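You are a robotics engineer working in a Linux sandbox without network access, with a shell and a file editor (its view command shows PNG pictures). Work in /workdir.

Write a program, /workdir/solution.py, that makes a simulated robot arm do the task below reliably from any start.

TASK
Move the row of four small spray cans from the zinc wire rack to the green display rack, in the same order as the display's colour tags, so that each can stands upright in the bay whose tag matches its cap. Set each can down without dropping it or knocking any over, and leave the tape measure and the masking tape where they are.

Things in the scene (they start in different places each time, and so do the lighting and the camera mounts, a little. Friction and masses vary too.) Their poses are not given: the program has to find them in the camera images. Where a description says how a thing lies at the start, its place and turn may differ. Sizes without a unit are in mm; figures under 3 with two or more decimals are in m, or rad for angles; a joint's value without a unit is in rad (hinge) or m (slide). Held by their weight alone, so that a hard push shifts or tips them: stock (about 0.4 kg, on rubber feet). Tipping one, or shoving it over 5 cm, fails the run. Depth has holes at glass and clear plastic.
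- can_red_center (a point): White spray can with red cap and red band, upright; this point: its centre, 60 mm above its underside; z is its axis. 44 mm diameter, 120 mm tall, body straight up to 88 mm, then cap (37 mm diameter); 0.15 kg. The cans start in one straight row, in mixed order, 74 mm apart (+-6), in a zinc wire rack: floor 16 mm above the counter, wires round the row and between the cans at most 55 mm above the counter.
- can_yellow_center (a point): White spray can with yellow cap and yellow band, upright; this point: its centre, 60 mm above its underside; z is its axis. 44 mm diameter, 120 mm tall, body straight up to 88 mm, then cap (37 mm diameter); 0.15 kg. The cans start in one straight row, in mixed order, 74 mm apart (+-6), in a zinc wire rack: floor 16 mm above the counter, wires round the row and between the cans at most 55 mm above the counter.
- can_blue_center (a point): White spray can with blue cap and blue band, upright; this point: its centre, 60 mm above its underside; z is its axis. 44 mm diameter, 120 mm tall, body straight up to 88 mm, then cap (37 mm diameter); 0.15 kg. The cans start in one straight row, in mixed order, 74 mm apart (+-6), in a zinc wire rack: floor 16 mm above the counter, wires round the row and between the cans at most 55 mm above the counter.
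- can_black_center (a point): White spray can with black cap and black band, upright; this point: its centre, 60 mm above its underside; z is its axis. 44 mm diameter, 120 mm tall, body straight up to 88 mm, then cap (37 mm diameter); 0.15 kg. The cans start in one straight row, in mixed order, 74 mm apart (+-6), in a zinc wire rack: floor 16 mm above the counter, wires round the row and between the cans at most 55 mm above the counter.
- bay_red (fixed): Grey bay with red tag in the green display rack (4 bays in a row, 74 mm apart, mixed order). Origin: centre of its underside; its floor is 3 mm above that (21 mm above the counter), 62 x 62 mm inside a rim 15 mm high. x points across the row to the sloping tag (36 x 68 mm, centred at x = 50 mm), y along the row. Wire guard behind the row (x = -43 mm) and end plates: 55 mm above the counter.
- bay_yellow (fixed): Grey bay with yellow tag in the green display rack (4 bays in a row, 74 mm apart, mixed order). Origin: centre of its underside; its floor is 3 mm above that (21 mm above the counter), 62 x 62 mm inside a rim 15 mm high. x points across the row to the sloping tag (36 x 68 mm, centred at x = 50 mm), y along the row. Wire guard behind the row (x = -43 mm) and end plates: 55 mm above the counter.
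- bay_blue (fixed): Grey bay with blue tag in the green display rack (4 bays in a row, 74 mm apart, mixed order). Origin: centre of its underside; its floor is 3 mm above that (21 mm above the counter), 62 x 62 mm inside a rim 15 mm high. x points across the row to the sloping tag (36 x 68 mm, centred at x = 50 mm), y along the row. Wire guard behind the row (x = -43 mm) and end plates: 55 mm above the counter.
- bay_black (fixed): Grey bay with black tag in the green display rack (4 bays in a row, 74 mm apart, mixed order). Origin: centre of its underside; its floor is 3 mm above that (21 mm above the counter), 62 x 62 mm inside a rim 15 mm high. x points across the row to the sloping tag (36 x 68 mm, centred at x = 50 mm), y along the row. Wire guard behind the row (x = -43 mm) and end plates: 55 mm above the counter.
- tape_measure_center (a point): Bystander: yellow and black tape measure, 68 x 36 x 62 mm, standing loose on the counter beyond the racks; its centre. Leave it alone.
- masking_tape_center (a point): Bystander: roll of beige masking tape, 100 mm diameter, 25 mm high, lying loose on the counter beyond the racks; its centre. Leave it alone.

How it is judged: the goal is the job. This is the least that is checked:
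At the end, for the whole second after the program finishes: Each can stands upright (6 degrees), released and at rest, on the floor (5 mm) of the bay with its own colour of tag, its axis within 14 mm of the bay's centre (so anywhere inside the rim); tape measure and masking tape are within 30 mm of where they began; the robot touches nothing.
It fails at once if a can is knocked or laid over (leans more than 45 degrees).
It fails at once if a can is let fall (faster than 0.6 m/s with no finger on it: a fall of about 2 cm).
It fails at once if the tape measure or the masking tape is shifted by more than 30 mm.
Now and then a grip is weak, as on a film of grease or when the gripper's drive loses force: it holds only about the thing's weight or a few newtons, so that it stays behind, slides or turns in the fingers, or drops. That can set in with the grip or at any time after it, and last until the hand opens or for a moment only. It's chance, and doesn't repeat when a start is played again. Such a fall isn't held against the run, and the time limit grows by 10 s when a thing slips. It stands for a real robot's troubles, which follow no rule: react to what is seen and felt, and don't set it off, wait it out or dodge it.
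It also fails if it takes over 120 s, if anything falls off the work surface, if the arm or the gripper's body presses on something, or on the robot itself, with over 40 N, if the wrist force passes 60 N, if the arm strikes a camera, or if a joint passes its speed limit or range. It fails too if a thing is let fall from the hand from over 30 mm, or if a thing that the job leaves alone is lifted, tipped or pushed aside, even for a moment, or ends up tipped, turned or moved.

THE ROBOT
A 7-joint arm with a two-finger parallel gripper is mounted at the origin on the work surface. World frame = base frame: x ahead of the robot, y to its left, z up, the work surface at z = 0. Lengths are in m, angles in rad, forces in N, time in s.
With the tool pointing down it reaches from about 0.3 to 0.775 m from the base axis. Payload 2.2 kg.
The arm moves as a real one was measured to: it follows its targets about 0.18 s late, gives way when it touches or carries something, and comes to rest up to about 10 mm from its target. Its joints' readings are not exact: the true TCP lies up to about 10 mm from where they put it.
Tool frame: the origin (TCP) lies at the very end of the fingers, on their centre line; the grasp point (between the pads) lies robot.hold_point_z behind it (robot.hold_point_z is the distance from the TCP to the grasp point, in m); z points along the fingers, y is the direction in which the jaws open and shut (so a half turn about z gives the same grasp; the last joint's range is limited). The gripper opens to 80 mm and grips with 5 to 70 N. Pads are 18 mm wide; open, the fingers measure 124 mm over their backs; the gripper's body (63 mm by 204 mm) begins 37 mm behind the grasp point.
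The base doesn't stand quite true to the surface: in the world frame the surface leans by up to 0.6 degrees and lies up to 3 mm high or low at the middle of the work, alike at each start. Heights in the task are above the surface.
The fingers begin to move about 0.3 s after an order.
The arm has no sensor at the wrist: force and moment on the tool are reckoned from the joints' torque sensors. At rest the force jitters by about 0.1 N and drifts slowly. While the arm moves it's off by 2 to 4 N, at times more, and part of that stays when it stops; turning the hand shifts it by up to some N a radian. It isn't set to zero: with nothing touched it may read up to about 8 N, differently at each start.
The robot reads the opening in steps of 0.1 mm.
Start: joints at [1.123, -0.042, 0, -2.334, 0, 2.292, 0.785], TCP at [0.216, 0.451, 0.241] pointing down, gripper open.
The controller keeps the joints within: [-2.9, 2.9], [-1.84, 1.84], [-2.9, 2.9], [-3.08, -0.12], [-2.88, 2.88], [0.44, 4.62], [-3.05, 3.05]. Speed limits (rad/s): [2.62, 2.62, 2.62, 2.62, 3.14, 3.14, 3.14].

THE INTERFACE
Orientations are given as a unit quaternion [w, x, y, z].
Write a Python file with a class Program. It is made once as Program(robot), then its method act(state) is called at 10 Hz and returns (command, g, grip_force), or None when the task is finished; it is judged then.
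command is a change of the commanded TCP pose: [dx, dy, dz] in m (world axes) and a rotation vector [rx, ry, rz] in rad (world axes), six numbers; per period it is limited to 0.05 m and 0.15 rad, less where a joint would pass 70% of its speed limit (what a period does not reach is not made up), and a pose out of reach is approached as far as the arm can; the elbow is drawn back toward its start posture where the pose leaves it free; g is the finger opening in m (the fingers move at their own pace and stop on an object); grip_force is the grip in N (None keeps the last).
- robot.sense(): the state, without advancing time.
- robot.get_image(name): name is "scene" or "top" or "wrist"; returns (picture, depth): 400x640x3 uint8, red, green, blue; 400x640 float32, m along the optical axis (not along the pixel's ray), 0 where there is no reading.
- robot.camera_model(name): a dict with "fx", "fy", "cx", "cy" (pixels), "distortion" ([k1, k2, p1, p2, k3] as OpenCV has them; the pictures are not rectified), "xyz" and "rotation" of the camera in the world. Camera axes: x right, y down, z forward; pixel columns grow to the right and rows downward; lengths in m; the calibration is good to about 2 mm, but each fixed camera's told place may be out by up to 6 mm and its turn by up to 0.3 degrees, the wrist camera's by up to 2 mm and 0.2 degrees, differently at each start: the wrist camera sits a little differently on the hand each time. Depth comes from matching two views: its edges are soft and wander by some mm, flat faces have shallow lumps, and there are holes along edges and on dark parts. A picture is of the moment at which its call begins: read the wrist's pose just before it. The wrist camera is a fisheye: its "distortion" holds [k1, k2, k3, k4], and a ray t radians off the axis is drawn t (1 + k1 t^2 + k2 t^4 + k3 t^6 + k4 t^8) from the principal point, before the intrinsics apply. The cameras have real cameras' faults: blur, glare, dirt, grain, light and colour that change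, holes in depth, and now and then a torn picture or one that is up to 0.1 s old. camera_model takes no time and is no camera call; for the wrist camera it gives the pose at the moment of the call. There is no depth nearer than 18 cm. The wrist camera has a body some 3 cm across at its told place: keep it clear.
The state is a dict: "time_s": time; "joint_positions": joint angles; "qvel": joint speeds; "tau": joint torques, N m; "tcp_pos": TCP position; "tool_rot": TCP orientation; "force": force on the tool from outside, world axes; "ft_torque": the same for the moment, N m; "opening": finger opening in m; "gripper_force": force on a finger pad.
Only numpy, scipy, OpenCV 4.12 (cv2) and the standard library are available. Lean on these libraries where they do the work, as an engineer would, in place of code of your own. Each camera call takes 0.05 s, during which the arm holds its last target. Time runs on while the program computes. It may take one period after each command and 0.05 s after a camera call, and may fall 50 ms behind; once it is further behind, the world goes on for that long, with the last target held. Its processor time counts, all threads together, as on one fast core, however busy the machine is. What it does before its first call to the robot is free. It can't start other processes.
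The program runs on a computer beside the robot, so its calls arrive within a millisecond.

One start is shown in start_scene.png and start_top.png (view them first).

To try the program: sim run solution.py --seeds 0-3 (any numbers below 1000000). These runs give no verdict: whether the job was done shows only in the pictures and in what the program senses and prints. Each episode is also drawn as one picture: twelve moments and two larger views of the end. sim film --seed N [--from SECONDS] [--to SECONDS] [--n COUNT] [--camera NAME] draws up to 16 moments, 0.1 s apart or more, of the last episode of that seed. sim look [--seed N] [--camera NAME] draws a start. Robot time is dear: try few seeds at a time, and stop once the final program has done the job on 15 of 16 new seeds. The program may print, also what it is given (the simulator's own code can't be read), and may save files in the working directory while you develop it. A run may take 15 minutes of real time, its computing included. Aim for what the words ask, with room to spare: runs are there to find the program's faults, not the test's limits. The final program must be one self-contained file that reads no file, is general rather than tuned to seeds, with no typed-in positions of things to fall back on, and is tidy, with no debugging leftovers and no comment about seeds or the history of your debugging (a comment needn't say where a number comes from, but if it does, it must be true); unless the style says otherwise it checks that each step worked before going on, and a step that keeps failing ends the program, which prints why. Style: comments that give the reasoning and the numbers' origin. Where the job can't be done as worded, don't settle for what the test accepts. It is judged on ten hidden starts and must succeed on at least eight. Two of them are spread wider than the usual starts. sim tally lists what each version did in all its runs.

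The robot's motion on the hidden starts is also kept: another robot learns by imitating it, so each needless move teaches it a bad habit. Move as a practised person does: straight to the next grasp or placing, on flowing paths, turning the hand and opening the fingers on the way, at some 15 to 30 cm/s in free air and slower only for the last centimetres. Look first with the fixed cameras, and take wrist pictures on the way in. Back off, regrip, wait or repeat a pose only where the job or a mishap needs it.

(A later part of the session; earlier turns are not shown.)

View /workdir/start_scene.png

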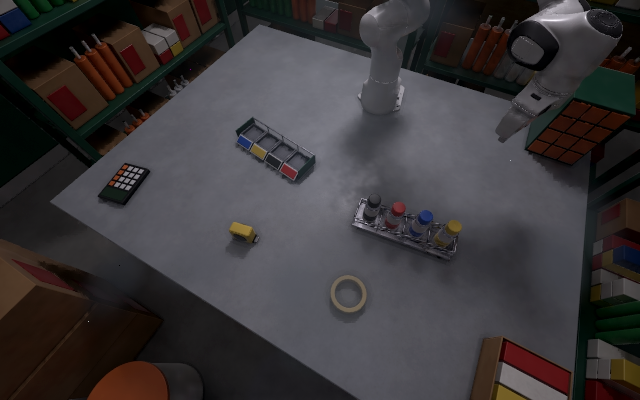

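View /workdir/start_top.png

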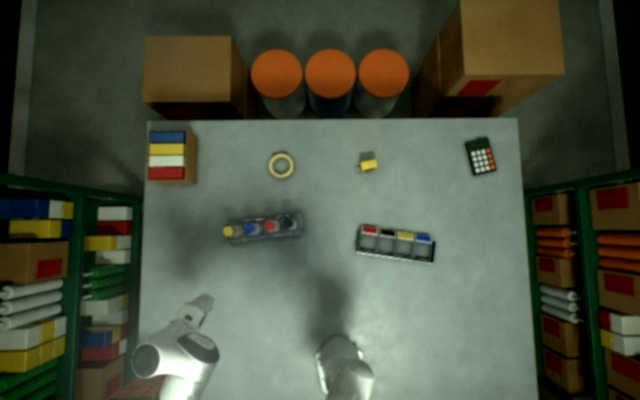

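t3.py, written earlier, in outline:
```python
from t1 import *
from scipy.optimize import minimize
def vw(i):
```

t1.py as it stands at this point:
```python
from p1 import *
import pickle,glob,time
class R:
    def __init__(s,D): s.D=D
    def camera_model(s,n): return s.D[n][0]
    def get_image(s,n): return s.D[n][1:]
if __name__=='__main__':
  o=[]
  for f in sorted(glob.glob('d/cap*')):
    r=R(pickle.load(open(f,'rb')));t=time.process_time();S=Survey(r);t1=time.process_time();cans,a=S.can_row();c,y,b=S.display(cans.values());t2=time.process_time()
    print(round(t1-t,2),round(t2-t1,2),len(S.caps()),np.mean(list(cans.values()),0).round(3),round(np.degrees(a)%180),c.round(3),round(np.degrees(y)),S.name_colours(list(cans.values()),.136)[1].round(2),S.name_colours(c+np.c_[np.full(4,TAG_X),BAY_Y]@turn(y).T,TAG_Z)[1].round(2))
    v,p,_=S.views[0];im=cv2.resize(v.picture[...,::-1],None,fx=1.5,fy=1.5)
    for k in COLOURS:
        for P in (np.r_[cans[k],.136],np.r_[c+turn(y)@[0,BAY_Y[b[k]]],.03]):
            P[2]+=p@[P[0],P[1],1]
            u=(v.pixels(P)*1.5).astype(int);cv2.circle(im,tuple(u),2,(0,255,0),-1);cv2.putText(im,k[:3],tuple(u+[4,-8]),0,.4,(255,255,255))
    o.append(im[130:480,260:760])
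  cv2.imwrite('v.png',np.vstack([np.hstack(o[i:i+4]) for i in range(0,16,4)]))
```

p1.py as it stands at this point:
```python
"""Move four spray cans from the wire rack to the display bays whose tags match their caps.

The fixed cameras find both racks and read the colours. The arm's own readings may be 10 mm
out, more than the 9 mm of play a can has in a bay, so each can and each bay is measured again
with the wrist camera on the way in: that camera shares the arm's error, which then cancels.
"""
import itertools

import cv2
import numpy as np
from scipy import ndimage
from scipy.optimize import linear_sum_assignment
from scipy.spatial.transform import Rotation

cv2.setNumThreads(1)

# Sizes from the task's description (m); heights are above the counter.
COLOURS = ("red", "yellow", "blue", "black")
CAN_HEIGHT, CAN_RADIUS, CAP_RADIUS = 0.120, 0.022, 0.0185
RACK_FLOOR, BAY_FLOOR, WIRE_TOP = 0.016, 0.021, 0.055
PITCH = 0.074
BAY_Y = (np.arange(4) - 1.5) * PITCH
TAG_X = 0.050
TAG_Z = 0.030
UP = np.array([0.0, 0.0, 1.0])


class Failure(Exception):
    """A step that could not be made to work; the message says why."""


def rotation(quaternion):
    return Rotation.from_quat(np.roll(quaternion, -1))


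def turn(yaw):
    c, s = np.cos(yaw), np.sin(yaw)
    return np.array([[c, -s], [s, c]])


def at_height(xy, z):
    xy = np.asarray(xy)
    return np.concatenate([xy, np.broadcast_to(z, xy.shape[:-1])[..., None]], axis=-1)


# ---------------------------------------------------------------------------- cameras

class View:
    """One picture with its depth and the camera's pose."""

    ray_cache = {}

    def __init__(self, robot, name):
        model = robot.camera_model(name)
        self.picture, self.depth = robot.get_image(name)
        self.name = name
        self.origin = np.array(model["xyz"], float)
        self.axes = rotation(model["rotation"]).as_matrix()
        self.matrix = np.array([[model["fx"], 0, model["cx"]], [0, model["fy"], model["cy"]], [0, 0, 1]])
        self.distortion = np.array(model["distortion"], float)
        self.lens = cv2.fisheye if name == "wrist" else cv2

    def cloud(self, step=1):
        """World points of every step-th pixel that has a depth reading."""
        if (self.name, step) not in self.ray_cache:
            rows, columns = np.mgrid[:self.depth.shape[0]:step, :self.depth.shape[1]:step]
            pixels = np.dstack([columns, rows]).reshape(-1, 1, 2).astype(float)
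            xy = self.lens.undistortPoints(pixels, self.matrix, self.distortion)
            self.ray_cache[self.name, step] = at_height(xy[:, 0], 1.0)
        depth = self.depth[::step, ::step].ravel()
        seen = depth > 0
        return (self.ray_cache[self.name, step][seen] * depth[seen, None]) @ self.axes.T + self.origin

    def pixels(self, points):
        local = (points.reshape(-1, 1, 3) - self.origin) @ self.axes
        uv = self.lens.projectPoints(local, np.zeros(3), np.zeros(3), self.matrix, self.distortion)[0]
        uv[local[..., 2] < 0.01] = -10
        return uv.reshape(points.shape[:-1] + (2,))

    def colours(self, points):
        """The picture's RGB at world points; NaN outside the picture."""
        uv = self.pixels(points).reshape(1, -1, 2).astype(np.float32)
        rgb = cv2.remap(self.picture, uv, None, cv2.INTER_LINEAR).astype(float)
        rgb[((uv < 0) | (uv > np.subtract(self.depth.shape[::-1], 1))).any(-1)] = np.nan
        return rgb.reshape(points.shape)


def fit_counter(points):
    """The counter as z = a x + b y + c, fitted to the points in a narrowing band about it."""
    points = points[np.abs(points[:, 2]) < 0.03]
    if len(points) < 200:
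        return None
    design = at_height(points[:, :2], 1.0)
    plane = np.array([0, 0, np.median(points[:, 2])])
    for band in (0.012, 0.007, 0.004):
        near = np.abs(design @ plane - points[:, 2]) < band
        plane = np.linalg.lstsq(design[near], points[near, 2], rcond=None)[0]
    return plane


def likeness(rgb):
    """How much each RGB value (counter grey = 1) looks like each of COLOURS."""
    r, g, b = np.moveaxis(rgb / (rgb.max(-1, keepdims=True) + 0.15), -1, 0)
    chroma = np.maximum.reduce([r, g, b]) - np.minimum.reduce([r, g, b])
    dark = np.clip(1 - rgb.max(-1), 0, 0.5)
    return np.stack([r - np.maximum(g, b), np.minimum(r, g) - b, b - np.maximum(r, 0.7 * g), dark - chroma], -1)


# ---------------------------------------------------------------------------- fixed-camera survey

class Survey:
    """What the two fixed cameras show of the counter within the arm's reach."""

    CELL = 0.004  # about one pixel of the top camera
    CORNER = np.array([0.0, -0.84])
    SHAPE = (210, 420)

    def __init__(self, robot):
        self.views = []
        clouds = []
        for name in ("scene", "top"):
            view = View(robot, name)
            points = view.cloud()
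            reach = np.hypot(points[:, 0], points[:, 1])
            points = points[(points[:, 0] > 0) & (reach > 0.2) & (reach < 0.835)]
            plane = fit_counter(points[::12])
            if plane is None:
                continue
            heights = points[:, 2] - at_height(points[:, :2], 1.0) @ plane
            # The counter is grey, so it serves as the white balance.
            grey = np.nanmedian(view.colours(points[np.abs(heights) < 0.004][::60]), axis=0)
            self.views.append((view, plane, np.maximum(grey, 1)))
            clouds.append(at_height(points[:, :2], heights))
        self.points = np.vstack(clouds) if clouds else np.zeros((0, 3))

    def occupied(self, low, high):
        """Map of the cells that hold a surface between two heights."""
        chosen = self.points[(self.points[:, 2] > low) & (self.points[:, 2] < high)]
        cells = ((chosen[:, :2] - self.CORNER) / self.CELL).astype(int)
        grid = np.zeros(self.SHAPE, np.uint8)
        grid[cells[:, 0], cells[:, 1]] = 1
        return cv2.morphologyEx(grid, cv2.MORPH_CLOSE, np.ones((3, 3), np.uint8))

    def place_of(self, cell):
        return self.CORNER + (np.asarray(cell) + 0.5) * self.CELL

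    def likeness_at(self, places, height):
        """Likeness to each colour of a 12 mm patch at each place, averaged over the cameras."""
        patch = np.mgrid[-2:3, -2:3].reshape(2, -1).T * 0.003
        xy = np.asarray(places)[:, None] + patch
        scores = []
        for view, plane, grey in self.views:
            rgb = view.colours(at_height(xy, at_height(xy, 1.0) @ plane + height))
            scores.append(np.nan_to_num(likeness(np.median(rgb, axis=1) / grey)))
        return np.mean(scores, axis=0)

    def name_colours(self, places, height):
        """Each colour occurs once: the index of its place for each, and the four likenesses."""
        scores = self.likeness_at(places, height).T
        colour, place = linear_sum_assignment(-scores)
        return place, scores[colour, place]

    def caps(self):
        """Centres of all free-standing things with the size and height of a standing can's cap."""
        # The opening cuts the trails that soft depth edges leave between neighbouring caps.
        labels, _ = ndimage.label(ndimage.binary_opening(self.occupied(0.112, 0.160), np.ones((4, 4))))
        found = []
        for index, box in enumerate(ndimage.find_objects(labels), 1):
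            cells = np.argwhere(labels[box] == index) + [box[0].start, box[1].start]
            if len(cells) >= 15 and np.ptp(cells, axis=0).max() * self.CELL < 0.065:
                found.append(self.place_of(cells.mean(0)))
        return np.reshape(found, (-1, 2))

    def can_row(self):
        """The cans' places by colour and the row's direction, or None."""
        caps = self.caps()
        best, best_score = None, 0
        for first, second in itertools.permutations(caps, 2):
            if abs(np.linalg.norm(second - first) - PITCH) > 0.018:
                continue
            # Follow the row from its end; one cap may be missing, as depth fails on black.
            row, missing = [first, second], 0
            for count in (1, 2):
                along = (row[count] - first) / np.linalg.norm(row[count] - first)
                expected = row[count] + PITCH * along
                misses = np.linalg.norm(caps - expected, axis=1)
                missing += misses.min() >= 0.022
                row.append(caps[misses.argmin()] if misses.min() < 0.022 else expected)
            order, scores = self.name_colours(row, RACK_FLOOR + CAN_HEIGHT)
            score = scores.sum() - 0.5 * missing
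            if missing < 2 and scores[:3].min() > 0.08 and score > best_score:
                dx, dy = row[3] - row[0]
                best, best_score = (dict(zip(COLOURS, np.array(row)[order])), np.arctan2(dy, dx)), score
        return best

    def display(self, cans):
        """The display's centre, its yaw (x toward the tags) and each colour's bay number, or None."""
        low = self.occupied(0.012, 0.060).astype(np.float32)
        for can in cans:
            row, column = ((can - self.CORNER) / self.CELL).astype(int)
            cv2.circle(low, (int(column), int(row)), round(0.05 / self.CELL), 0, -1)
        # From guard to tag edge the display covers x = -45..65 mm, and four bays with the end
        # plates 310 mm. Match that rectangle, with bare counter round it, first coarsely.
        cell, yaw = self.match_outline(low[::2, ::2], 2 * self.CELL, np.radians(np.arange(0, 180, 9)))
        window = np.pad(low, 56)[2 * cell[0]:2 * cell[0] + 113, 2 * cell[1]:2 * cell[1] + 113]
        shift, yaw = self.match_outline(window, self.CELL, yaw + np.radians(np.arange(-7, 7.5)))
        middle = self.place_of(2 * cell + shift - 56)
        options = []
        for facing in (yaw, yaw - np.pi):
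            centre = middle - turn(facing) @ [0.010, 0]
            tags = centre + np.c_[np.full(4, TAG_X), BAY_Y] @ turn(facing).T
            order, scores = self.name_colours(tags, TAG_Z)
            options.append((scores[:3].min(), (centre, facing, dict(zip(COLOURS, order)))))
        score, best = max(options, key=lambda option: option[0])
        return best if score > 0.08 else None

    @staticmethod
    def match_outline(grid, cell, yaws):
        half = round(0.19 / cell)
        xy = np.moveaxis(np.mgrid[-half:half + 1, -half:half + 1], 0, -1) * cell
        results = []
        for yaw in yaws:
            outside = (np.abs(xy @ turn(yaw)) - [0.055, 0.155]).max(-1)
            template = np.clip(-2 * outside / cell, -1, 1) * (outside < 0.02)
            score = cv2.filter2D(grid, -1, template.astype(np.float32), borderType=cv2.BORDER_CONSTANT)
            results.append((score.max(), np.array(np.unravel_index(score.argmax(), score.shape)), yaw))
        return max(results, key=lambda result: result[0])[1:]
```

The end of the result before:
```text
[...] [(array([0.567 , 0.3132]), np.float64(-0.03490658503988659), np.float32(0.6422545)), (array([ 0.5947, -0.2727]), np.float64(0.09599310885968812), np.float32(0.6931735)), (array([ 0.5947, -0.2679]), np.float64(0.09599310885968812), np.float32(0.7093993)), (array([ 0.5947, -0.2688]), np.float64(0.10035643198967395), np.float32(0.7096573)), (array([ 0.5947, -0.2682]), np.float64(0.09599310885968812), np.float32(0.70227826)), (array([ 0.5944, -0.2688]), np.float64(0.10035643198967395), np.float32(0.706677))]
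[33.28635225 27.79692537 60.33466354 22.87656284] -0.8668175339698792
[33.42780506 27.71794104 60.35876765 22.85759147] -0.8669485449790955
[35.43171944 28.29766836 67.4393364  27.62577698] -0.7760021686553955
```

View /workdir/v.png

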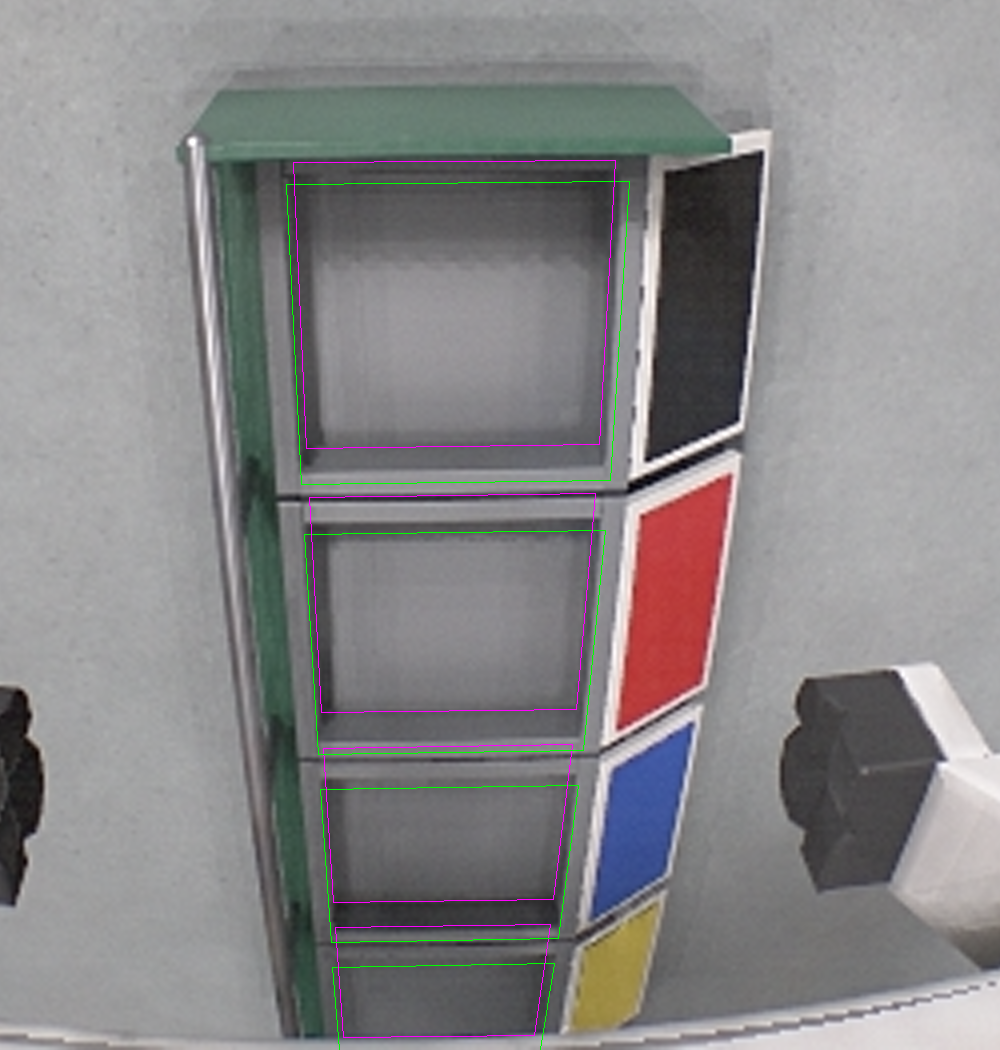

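```bash
cd /workdir; cat > t4.py <<'E'
import t3
from t3 import *
t3.TAG_SLOPE=np.radians(33.4);t3.TAG_FIELD=np.array([.028,.060]);t3.TAG_Z=.023
C=[Ss[k].can_row()[0] for k in (0,1)]
for r,h in ((.0185,.12),(.0185,.118),(.0185,.116),(.018,.12),(.018,.118),(.018,.116),(.0175,.12),(.0175,.118)):
    t3.CAN_RINGS=[(r,h)]
    print(r,h)
    for k,col in ((0,'blue'),(0,'black'),(0,'red'),(1,'black'),(1,'yellow')):
        m=[match_can(*V[k][j],C[k][col]+[.008,0],.016,.012) for j in (0,3,1,2)]
        print('   ',col,np.array([x[0][1] for x in m]).round(4),np.array([x[1] for x in m]).round(2))
o=[]
t3.CAN_RINGS=[(.0185,.118)]
for k,j,col in ((1,1,'black'),(1,2,'black'),(1,4,'red'),(0,4,'red')):
    v,pl=V[k][j];xy,s=match_can(v,pl,C[k][col]+[.008,0],.016,.012)
    im=cv2.resize(v.picture[...,::-1],None,fx=4,fy=4,interpolation=2);an=np.linspace(0,6.28,40)
    for r,h in ((.0185,.118),(.022,.088),(.022,0)):
        P=on_counter(pl,xy)+counter_axes(pl).apply(at_height(r*np.c_[np.cos(an),np.sin(an)],.016+h))
        cv2.polylines(im,[np.int32(v.pixels(P)*4+2)],True,(0,255,0))
    o.append(im[600:,1050:1600])
v,pl=V[1][6];c,y,_=match_tags(v,pl,np.array([.594,-.268]),.096+np.arange(-5,6)*.002,.01)
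im=cv2.resize(v.picture[...,::-1],None,fx=4,fy=4,interpolation=2)
for by in BAY_Y:
  for z,col in ((.036,(0,255,0)),(.021,(255,0,255))):
    P=on_counter(pl,c)+counter_axes(pl).apply(at_height((np.array([[1,1],[-1,1],[-1,-1],[1,-1]])*.031+[0,by])@turn(y).T,z))
    cv2.polylines(im,[np.int32(v.pixels(P)*4+2)],True,col)
cv2.imwrite('v.png',np.hstack([o[1],o[2],im[600:,1050:1700]]))
E
OPENBLAS_NUM_THREADS=1 python3 t4.py
```

View /workdir/v.png

```text
0.0185 0.12
    blue [-0.1838 -0.1844 -0.1823 -0.1817] [0.38 0.34 0.33 0.25]
    black [-0.2567 -0.2558 -0.2543 -0.2525] [0.39 0.39 0.34 0.34]
    red [-0.3283 -0.3274 -0.3202 -0.3313] [0.37 0.33 0.28 0.  ]
    black [0.3406 0.3418 0.3427 0.343 ] [0.53 0.44 0.35 0.36]
    yellow [0.2662 0.2665 0.2707 0.2458] [0.37 0.33 0.25 0.  ]
0.0185 0.118
    blue [-0.1838 -0.1847 -0.1835 -0.1823] [0.38 0.33 0.34 0.31]
    black [-0.2576 -0.257  -0.2564 -0.2558] [0.42 0.41 0.39 0.41]
    red [-0.3301 -0.3295 -0.3229 -0.3313] [0.39 0.36 0.28 0.  ]
    black [0.3397 0.34   0.3406 0.3397] [0.58 0.5  0.43 0.47]
    yellow [0.2644 0.2641 0.2671 0.2458] [0.39 0.35 0.27 0.  ]
0.0185 0.116
    blue [-0.1856 -0.1853 -0.1841 -0.1835] [0.37 0.35 0.36 0.36]
    black [-0.2588 -0.2585 -0.2585 -0.2585] [0.44 0.43 0.42 0.49]
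    red [-0.3313 -0.3313 -0.3253 -0.3313] [0.4  0.37 0.27 0.  ]
    black [0.3388 0.3385 0.3385 0.3367] [0.6  0.52 0.49 0.58]
    yellow [0.2623 0.2614 0.2608 0.2458] [0.4  0.36 0.26 0.  ]
0.018 0.12
    blue [-0.1835 -0.1844 -0.1832 -0.182 ] [0.39 0.32 0.34 0.31]
    black [-0.2567 -0.2558 -0.2549 -0.2534] [0.44 0.43 0.41 0.4 ]
    red [-0.328  -0.3274 -0.3202 -0.3313] [0.4  0.37 0.28 0.  ]
    black [0.3406 0.3412 0.3421 0.3427] [0.6  0.52 0.46 0.45]
    yellow [0.2662 0.2665 0.2704 0.2458] [0.4  0.36 0.27 0.  ]
0.018 0.118
    blue [-0.1838 -0.1847 -0.1841 -0.1832] [0.38 0.36 0.37 0.35]
    black [-0.2579 -0.2582 -0.2573 -0.2561] [0.44 0.45 0.45 0.49]
    red [-0.3295 -0.3292 -0.3232 -0.3313] [0.4  0.39 0.27 0.  ]
    black [0.34   0.3397 0.34   0.3394] [0.58 0.54 0.5  0.57]
    yellow [0.2644 0.2638 0.2671 0.2458] [0.41 0.36 0.27 0.  ]
0.018 0.116
    blue [-0.1859 -0.185  -0.1841 -0.1832] [0.36 0.36 0.36 0.31]
    black [-0.2591 -0.2594 -0.2588 -0.2585] [0.43 0.47 0.48 0.48]
    red [-0.331  -0.331  -0.3262 -0.3313] [0.41 0.39 0.27 0.  ]
    black [0.3379 0.3382 0.3379 0.3367] [0.57 0.55 0.51 0.52]
    yellow [0.2626 0.2611 0.2608 0.2458] [0.4  0.36 0.27 0.  ]
0.0175 0.12
    blue [-0.1838 -0.1832 -0.1838 -0.1826] [0.34 0.36 0.37 0.34]
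    black [-0.2576 -0.2567 -0.2558 -0.254 ] [0.43 0.47 0.48 0.49]
    red [-0.3274 -0.3268 -0.3208 -0.3313] [0.41 0.39 0.27 0.  ]
    black [0.34   0.3406 0.3415 0.3424] [0.57 0.55 0.52 0.56]
    yellow [0.2665 0.2665 0.2677 0.2458] [0.4  0.36 0.27 0.  ]
0.0175 0.118
    blue [-0.1856 -0.1838 -0.1832 -0.1829] [0.35 0.35 0.35 0.32]
    black [-0.2591 -0.2579 -0.2573 -0.2561] [0.43 0.47 0.47 0.48]
    red [-0.3292 -0.3289 -0.3238 -0.3313] [0.41 0.39 0.27 0.  ]
    black [0.3391 0.3391 0.3397 0.3397] [0.55 0.54 0.5  0.54]
    yellow [0.2647 0.2635 0.2644 0.2458] [0.39 0.35 0.28 0.  ]
```

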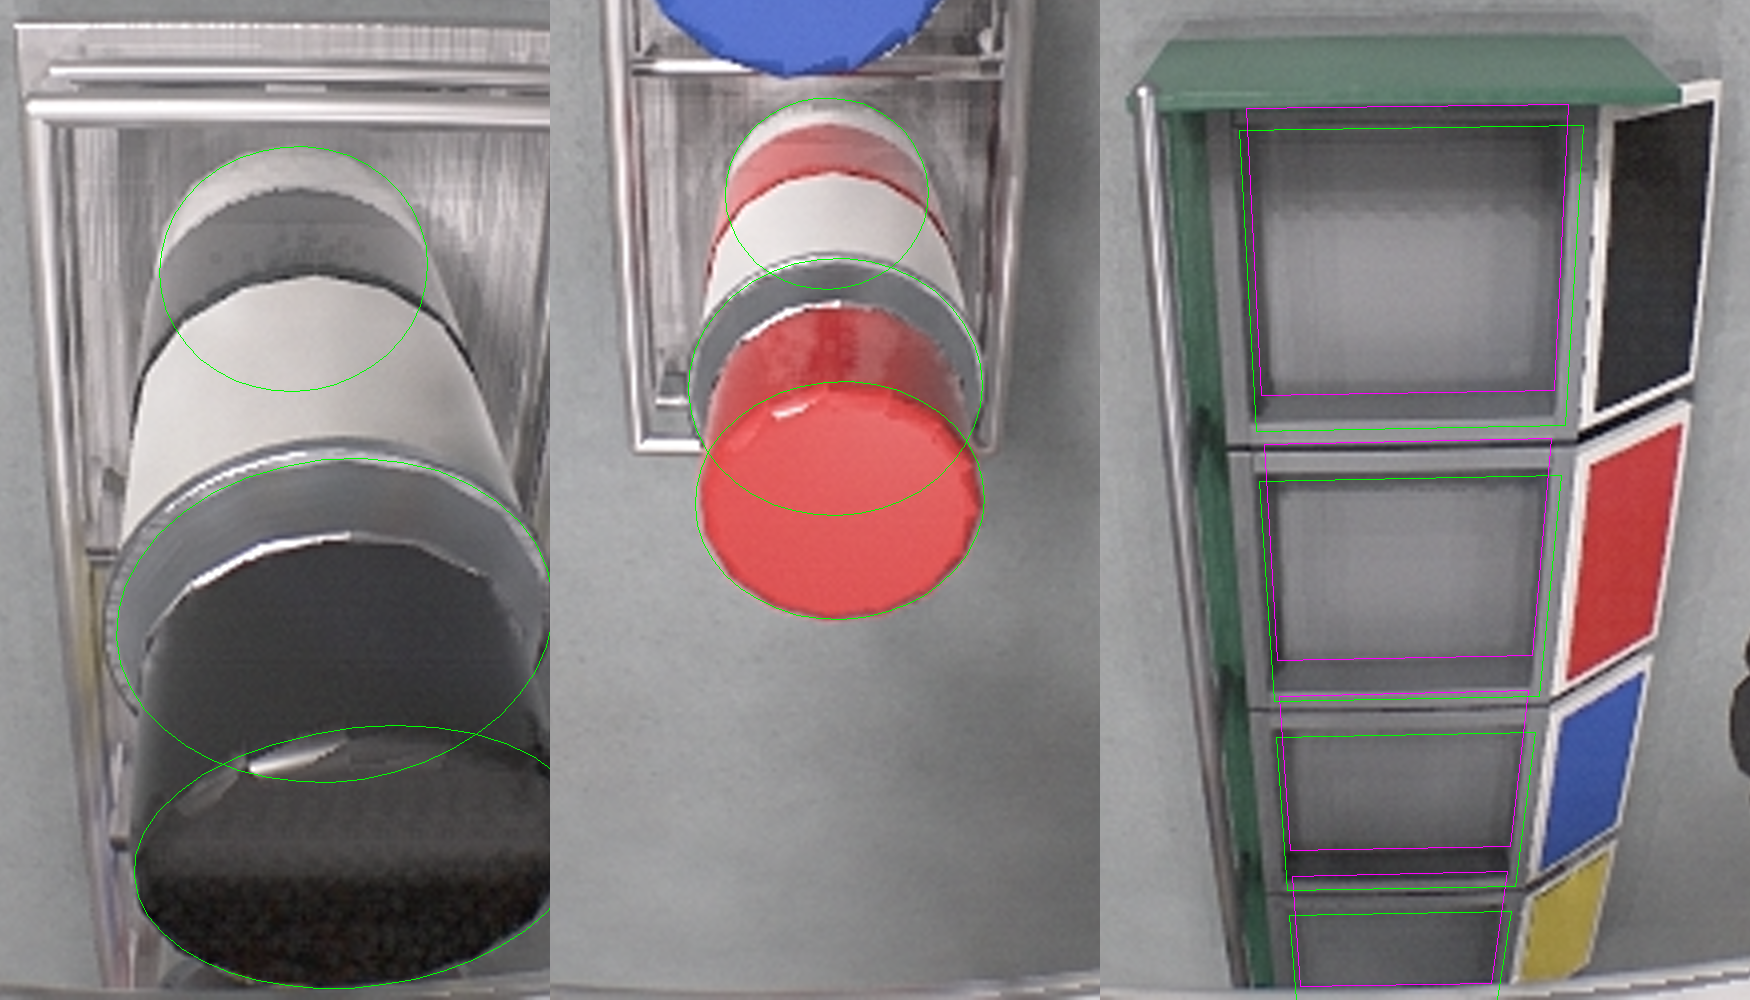

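```bash
cd /workdir; df -h . | tail -1; sed -i 's/^CAN_RINGS=.*/CAN_RINGS=[(.0177,.118)]/; s/else .black.\],.016/else "black"]+[.008,0],.016/' t3.py; timeout 20 python3 -u t3.py 2>&1 | grep -E '^0.0'
python3 - <<'E'
s=open('p1.py').read()
s=s.replace("""TAG_Z = 0.030
""","""
# Fitted to wrist pictures: the coloured field inside a tag's white border (size, slope, height of
# its centre), and the circles that show on a can, as (radius, height above its underside): the
# cap's rounded top edge, the cap's foot, the shoulder, and the two edges of the band.
TAG_FIELD, TAG_SLOPE, TAG_Z = np.array([0.028, 0.060]), np.radians(33.4), 0.023
CAN_RINGS = ((0.0177, 0.118), (0.0185, 0.096), (0.022, 0.085), (0.022, 0.051), (0.022, 0.018))

""")
a=s.index("        # From guard to tag edge");b=s.index("    @staticmethod")
s=s[:a]+'''        # The outline gives the place roughly, the tags' edges give it closely and tell front from back.
        middle, across = self.match_outline(low)
        options = []
        for facing in (across, across - np.pi):
            centre = middle - turn(facing) @ [0.008, 0]
            view, plane, _ = self.views[0]
            centre, yaw, _ = match_tags(view, plane, centre, facing + np.radians(np.arange(-6, 7)), 0.018)
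            tags = centre + np.c_[np.full(4, TAG_X), BAY_Y] @ turn(yaw).T
            order, scores = self.name_colours(tags, TAG_Z)
            options.append((scores[:3].min(), (centre, yaw, dict(zip(COLOURS, order)))))
        score, best = max(options, key=lambda option: option[0])
        return best if score > 0.08 else None

    def match_outline(self, grid):
        """Middle and crosswise direction of the display-sized patch with bare counter round it."""
        grid, cell = cv2.resize(grid, None, fx=0.5, fy=0.5, interpolation=cv2.INTER_AREA), 2 * self.CELL
        xy = np.moveaxis(np.mgrid[-26:27, -26:27], 0, -1) * cell
        results = []
        for yaw in np.radians(np.arange(0, 180, 3)):
            # With its soft depth edges the display shows as about 135 x 335 mm.
            outside = (np.abs(xy @ turn(yaw)) - [0.0675, 0.1675]).max(-1)
            template = np.clip(-outside / cell, -1, 1) * (outside < 0.024)
            score = cv2.filter2D(grid, -1, template.astype(np.float32), borderType=cv2.BORDER_CONSTANT)
            results.append((score.max(), np.array(np.unravel_index(score.argmax(), score.shape)), yaw))
        _, best, yaw = max(results, key=lambda result: result[0])
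        return self.place_of(2 * best + 0.5), yaw
'''
open('p1.py','w').write(s)
E
cat p1.py p2.py > per.py; sed -i 's/from p1/from per/' t1.py; OPENBLAS_NUM_THREADS=1 python3 t1.py
```

View /workdir/v.png

```text
/dev/vda        252G  2.2G   79G   3% /
0 0 [ 0.5078 -0.2588] 0.43402687
0.0185 [(0, 0.33), (1, 0.37), (2, 0.39), (3, 0.42), (4, 0.43), (5, 0.44), (6, 0.43), (7, 0.41), (8, 0.39), (9, 0.36), (10, 0.31), (11, 0.26), (12, 0.21), (13, 0.16), (22, 0.16), (23, 0.18), (24, 0.19), (25, 0.2), (26, 0.22), (27, 0.23), (28, 0.24), (29, 0.26), (30, 0.28), (31, 0.3), (32, 0.32), (33, 0.36), (34, 0.39), (35, 0.42), (36, 0.44), (37, 0.46), (38, 0.48), (39, 0.48), (40, 0.48), (41, 0.44), (42, 0.37), (43, 0.29), (44, 0.19), (66, 0.15), (67, 0.17), (68, 0.19), (69, 0.21), (70, 0.23), (71, 0.25), (72, 0.28), (73, 0.3), (74, 0.32), (75, 0.33), (76, 0.33), (77, 0.34), (78, 0.34), (79, 0.33), (80, 0.31), (81, 0.28), (82, 0.24), (83, 0.21), (91, 0.17), (92, 0.21), (93, 0.23), (94, 0.22), (95, 0.26), (96, 0.4), (97, 0.39), (98, 0.3), (99, 0.22), (100, 0.17), (110, 0.15), (111, 0.16), (112, 0.17), (113, 0.18), (114, 0.21), (115, 0.23), (116, 0.25), (117, 0.26), (118, 0.29), (119, 0.34), (120, 0.35), (121, 0.33), (122, 0.29), (123, 0.25), (124, 0.23)]
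0.022 [(0, 0.43), (1, 0.43), (2, 0.43), (3, 0.43), (4, 0.41), (5, 0.39), (6, 0.35), (7, 0.3), (8, 0.24), (9, 0.18), (13, 0.19), (14, 0.27), (15, 0.33), (16, 0.38), (17, 0.41), (18, 0.43), (19, 0.43), (20, 0.42), (21, 0.4), (22, 0.36), (23, 0.32), (24, 0.27), (25, 0.22), (26, 0.18), (27, 0.16), (36, 0.15), (37, 0.17), (38, 0.19), (39, 0.21), (40, 0.22), (41, 0.24), (42, 0.24), (43, 0.23), (44, 0.22), (45, 0.23), (46, 0.26), (47, 0.38), (48, 0.52), (49, 0.62), (50, 0.66), (51, 0.65), (52, 0.61), (53, 0.55), (54, 0.49), (55, 0.42), (56, 0.36), (57, 0.31), (58, 0.27), (59, 0.24), (60, 0.22), (61, 0.21), (62, 0.19), (63, 0.18), (64, 0.17), (65, 0.16), (66, 0.16), (79, 0.16), (80, 0.21), (81, 0.26), (82, 0.32), (83, 0.38), (84, 0.41), (85, 0.37), (86, 0.35), (87, 0.35), (88, 0.37), (89, 0.37), (90, 0.34), (91, 0.29), (92, 0.25), (93, 0.2), (94, 0.17), (100, 0.17), (101, 0.21), (102, 0.21), (103, 0.22), (104, 0.23), (105, 0.23), (106, 0.21), (107, 0.18), (108, 0.15), (124, 0.17)]
0.09 0.13 4 [ 0.516 -0.175] 94 [0.574 0.161] 7 [0.7  0.51 0.62 0.41] [0.5  0.35 0.46 0.17]
0.03 0.12 4 [0.504 0.221] 107 [ 0.596 -0.179] -4 [0.59 0.37 0.5  0.23] [0.68 0.46 0.58 0.48]
0.03 0.12 4 [0.555 0.153] 94 [ 0.521 -0.236] 8 [0.57 0.42 0.51 0.46] [0.63 0.5  0.55 0.46]
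0.03 0.12 4 [0.521 0.214] 100 [ 0.58 -0.19] -10 [0.64 0.41 0.63 0.44] [0.56 0.41 0.54 0.32]
0.03 0.12 4 [0.474 0.232] 96 [ 0.452 -0.185] -3 [0.7  0.54 0.68 0.47] [0.71 0.57 0.61 0.47]
0.03 0.12 4 [ 0.491 -0.282] 71 [0.56 0.31] -2 [0.65 0.53 0.58 0.36] [0.69 0.52 0.59 0.49]
0.03 0.13 4 [0.431 0.227] 78 [ 0.582 -0.273] 5 [0.61 0.35 0.54 0.26] [0.6  0.43 0.55 0.41]
0.03 0.13 4 [ 0.52  -0.189] 90 [0.488 0.287] -10 [0.62 0.43 0.57 0.39] [0.6  0.41 0.56 0.37]
0.03 0.12 4 [ 0.598 -0.242] 83 [0.543 0.283] -9 [0.48 0.35 0.5  0.43] [0.61 0.4  0.55 0.39]
0.05 0.12 4 [0.471 0.132] 82 [ 0.411 -0.306] -8 [0.24 0.33 0.4  0.04] [0.42 0.29 0.4  0.31]
0.03 0.12 4 [ 0.601 -0.183] 105 [0.576 0.246] 9 [0.52 0.35 0.52 0.47] [0.37 0.15 0.37 0.29]
0.03 0.12 4 [0.545 0.227] 102 [ 0.62  -0.258] -8 [0.65 0.41 0.5  0.3 ] [0.66 0.44 0.56 0.42]
0.03 0.12 4 [ 0.575 -0.167] 77 [0.625 0.167] -11 [0.64 0.43 0.57 0.42] [0.53 0.34 0.49 0.41]
0.03 0.12 4 [ 0.408 -0.307] 90 [0.541 0.223] -8 [0.67 0.44 0.56 0.42] [0.61 0.41 0.52 0.39]
0.03 0.13 4 [ 0.485 -0.226] 98 [0.647 0.149] 5 [0.61 0.44 0.59 0.43] [0.57 0.42 0.59 0.43]
0.03 0.12 4 [0.466 0.189] 72 [ 0.415 -0.211] -3 [0.62 0.47 0.63 0.48] [0.53 0.41 0.53 0.23]
```

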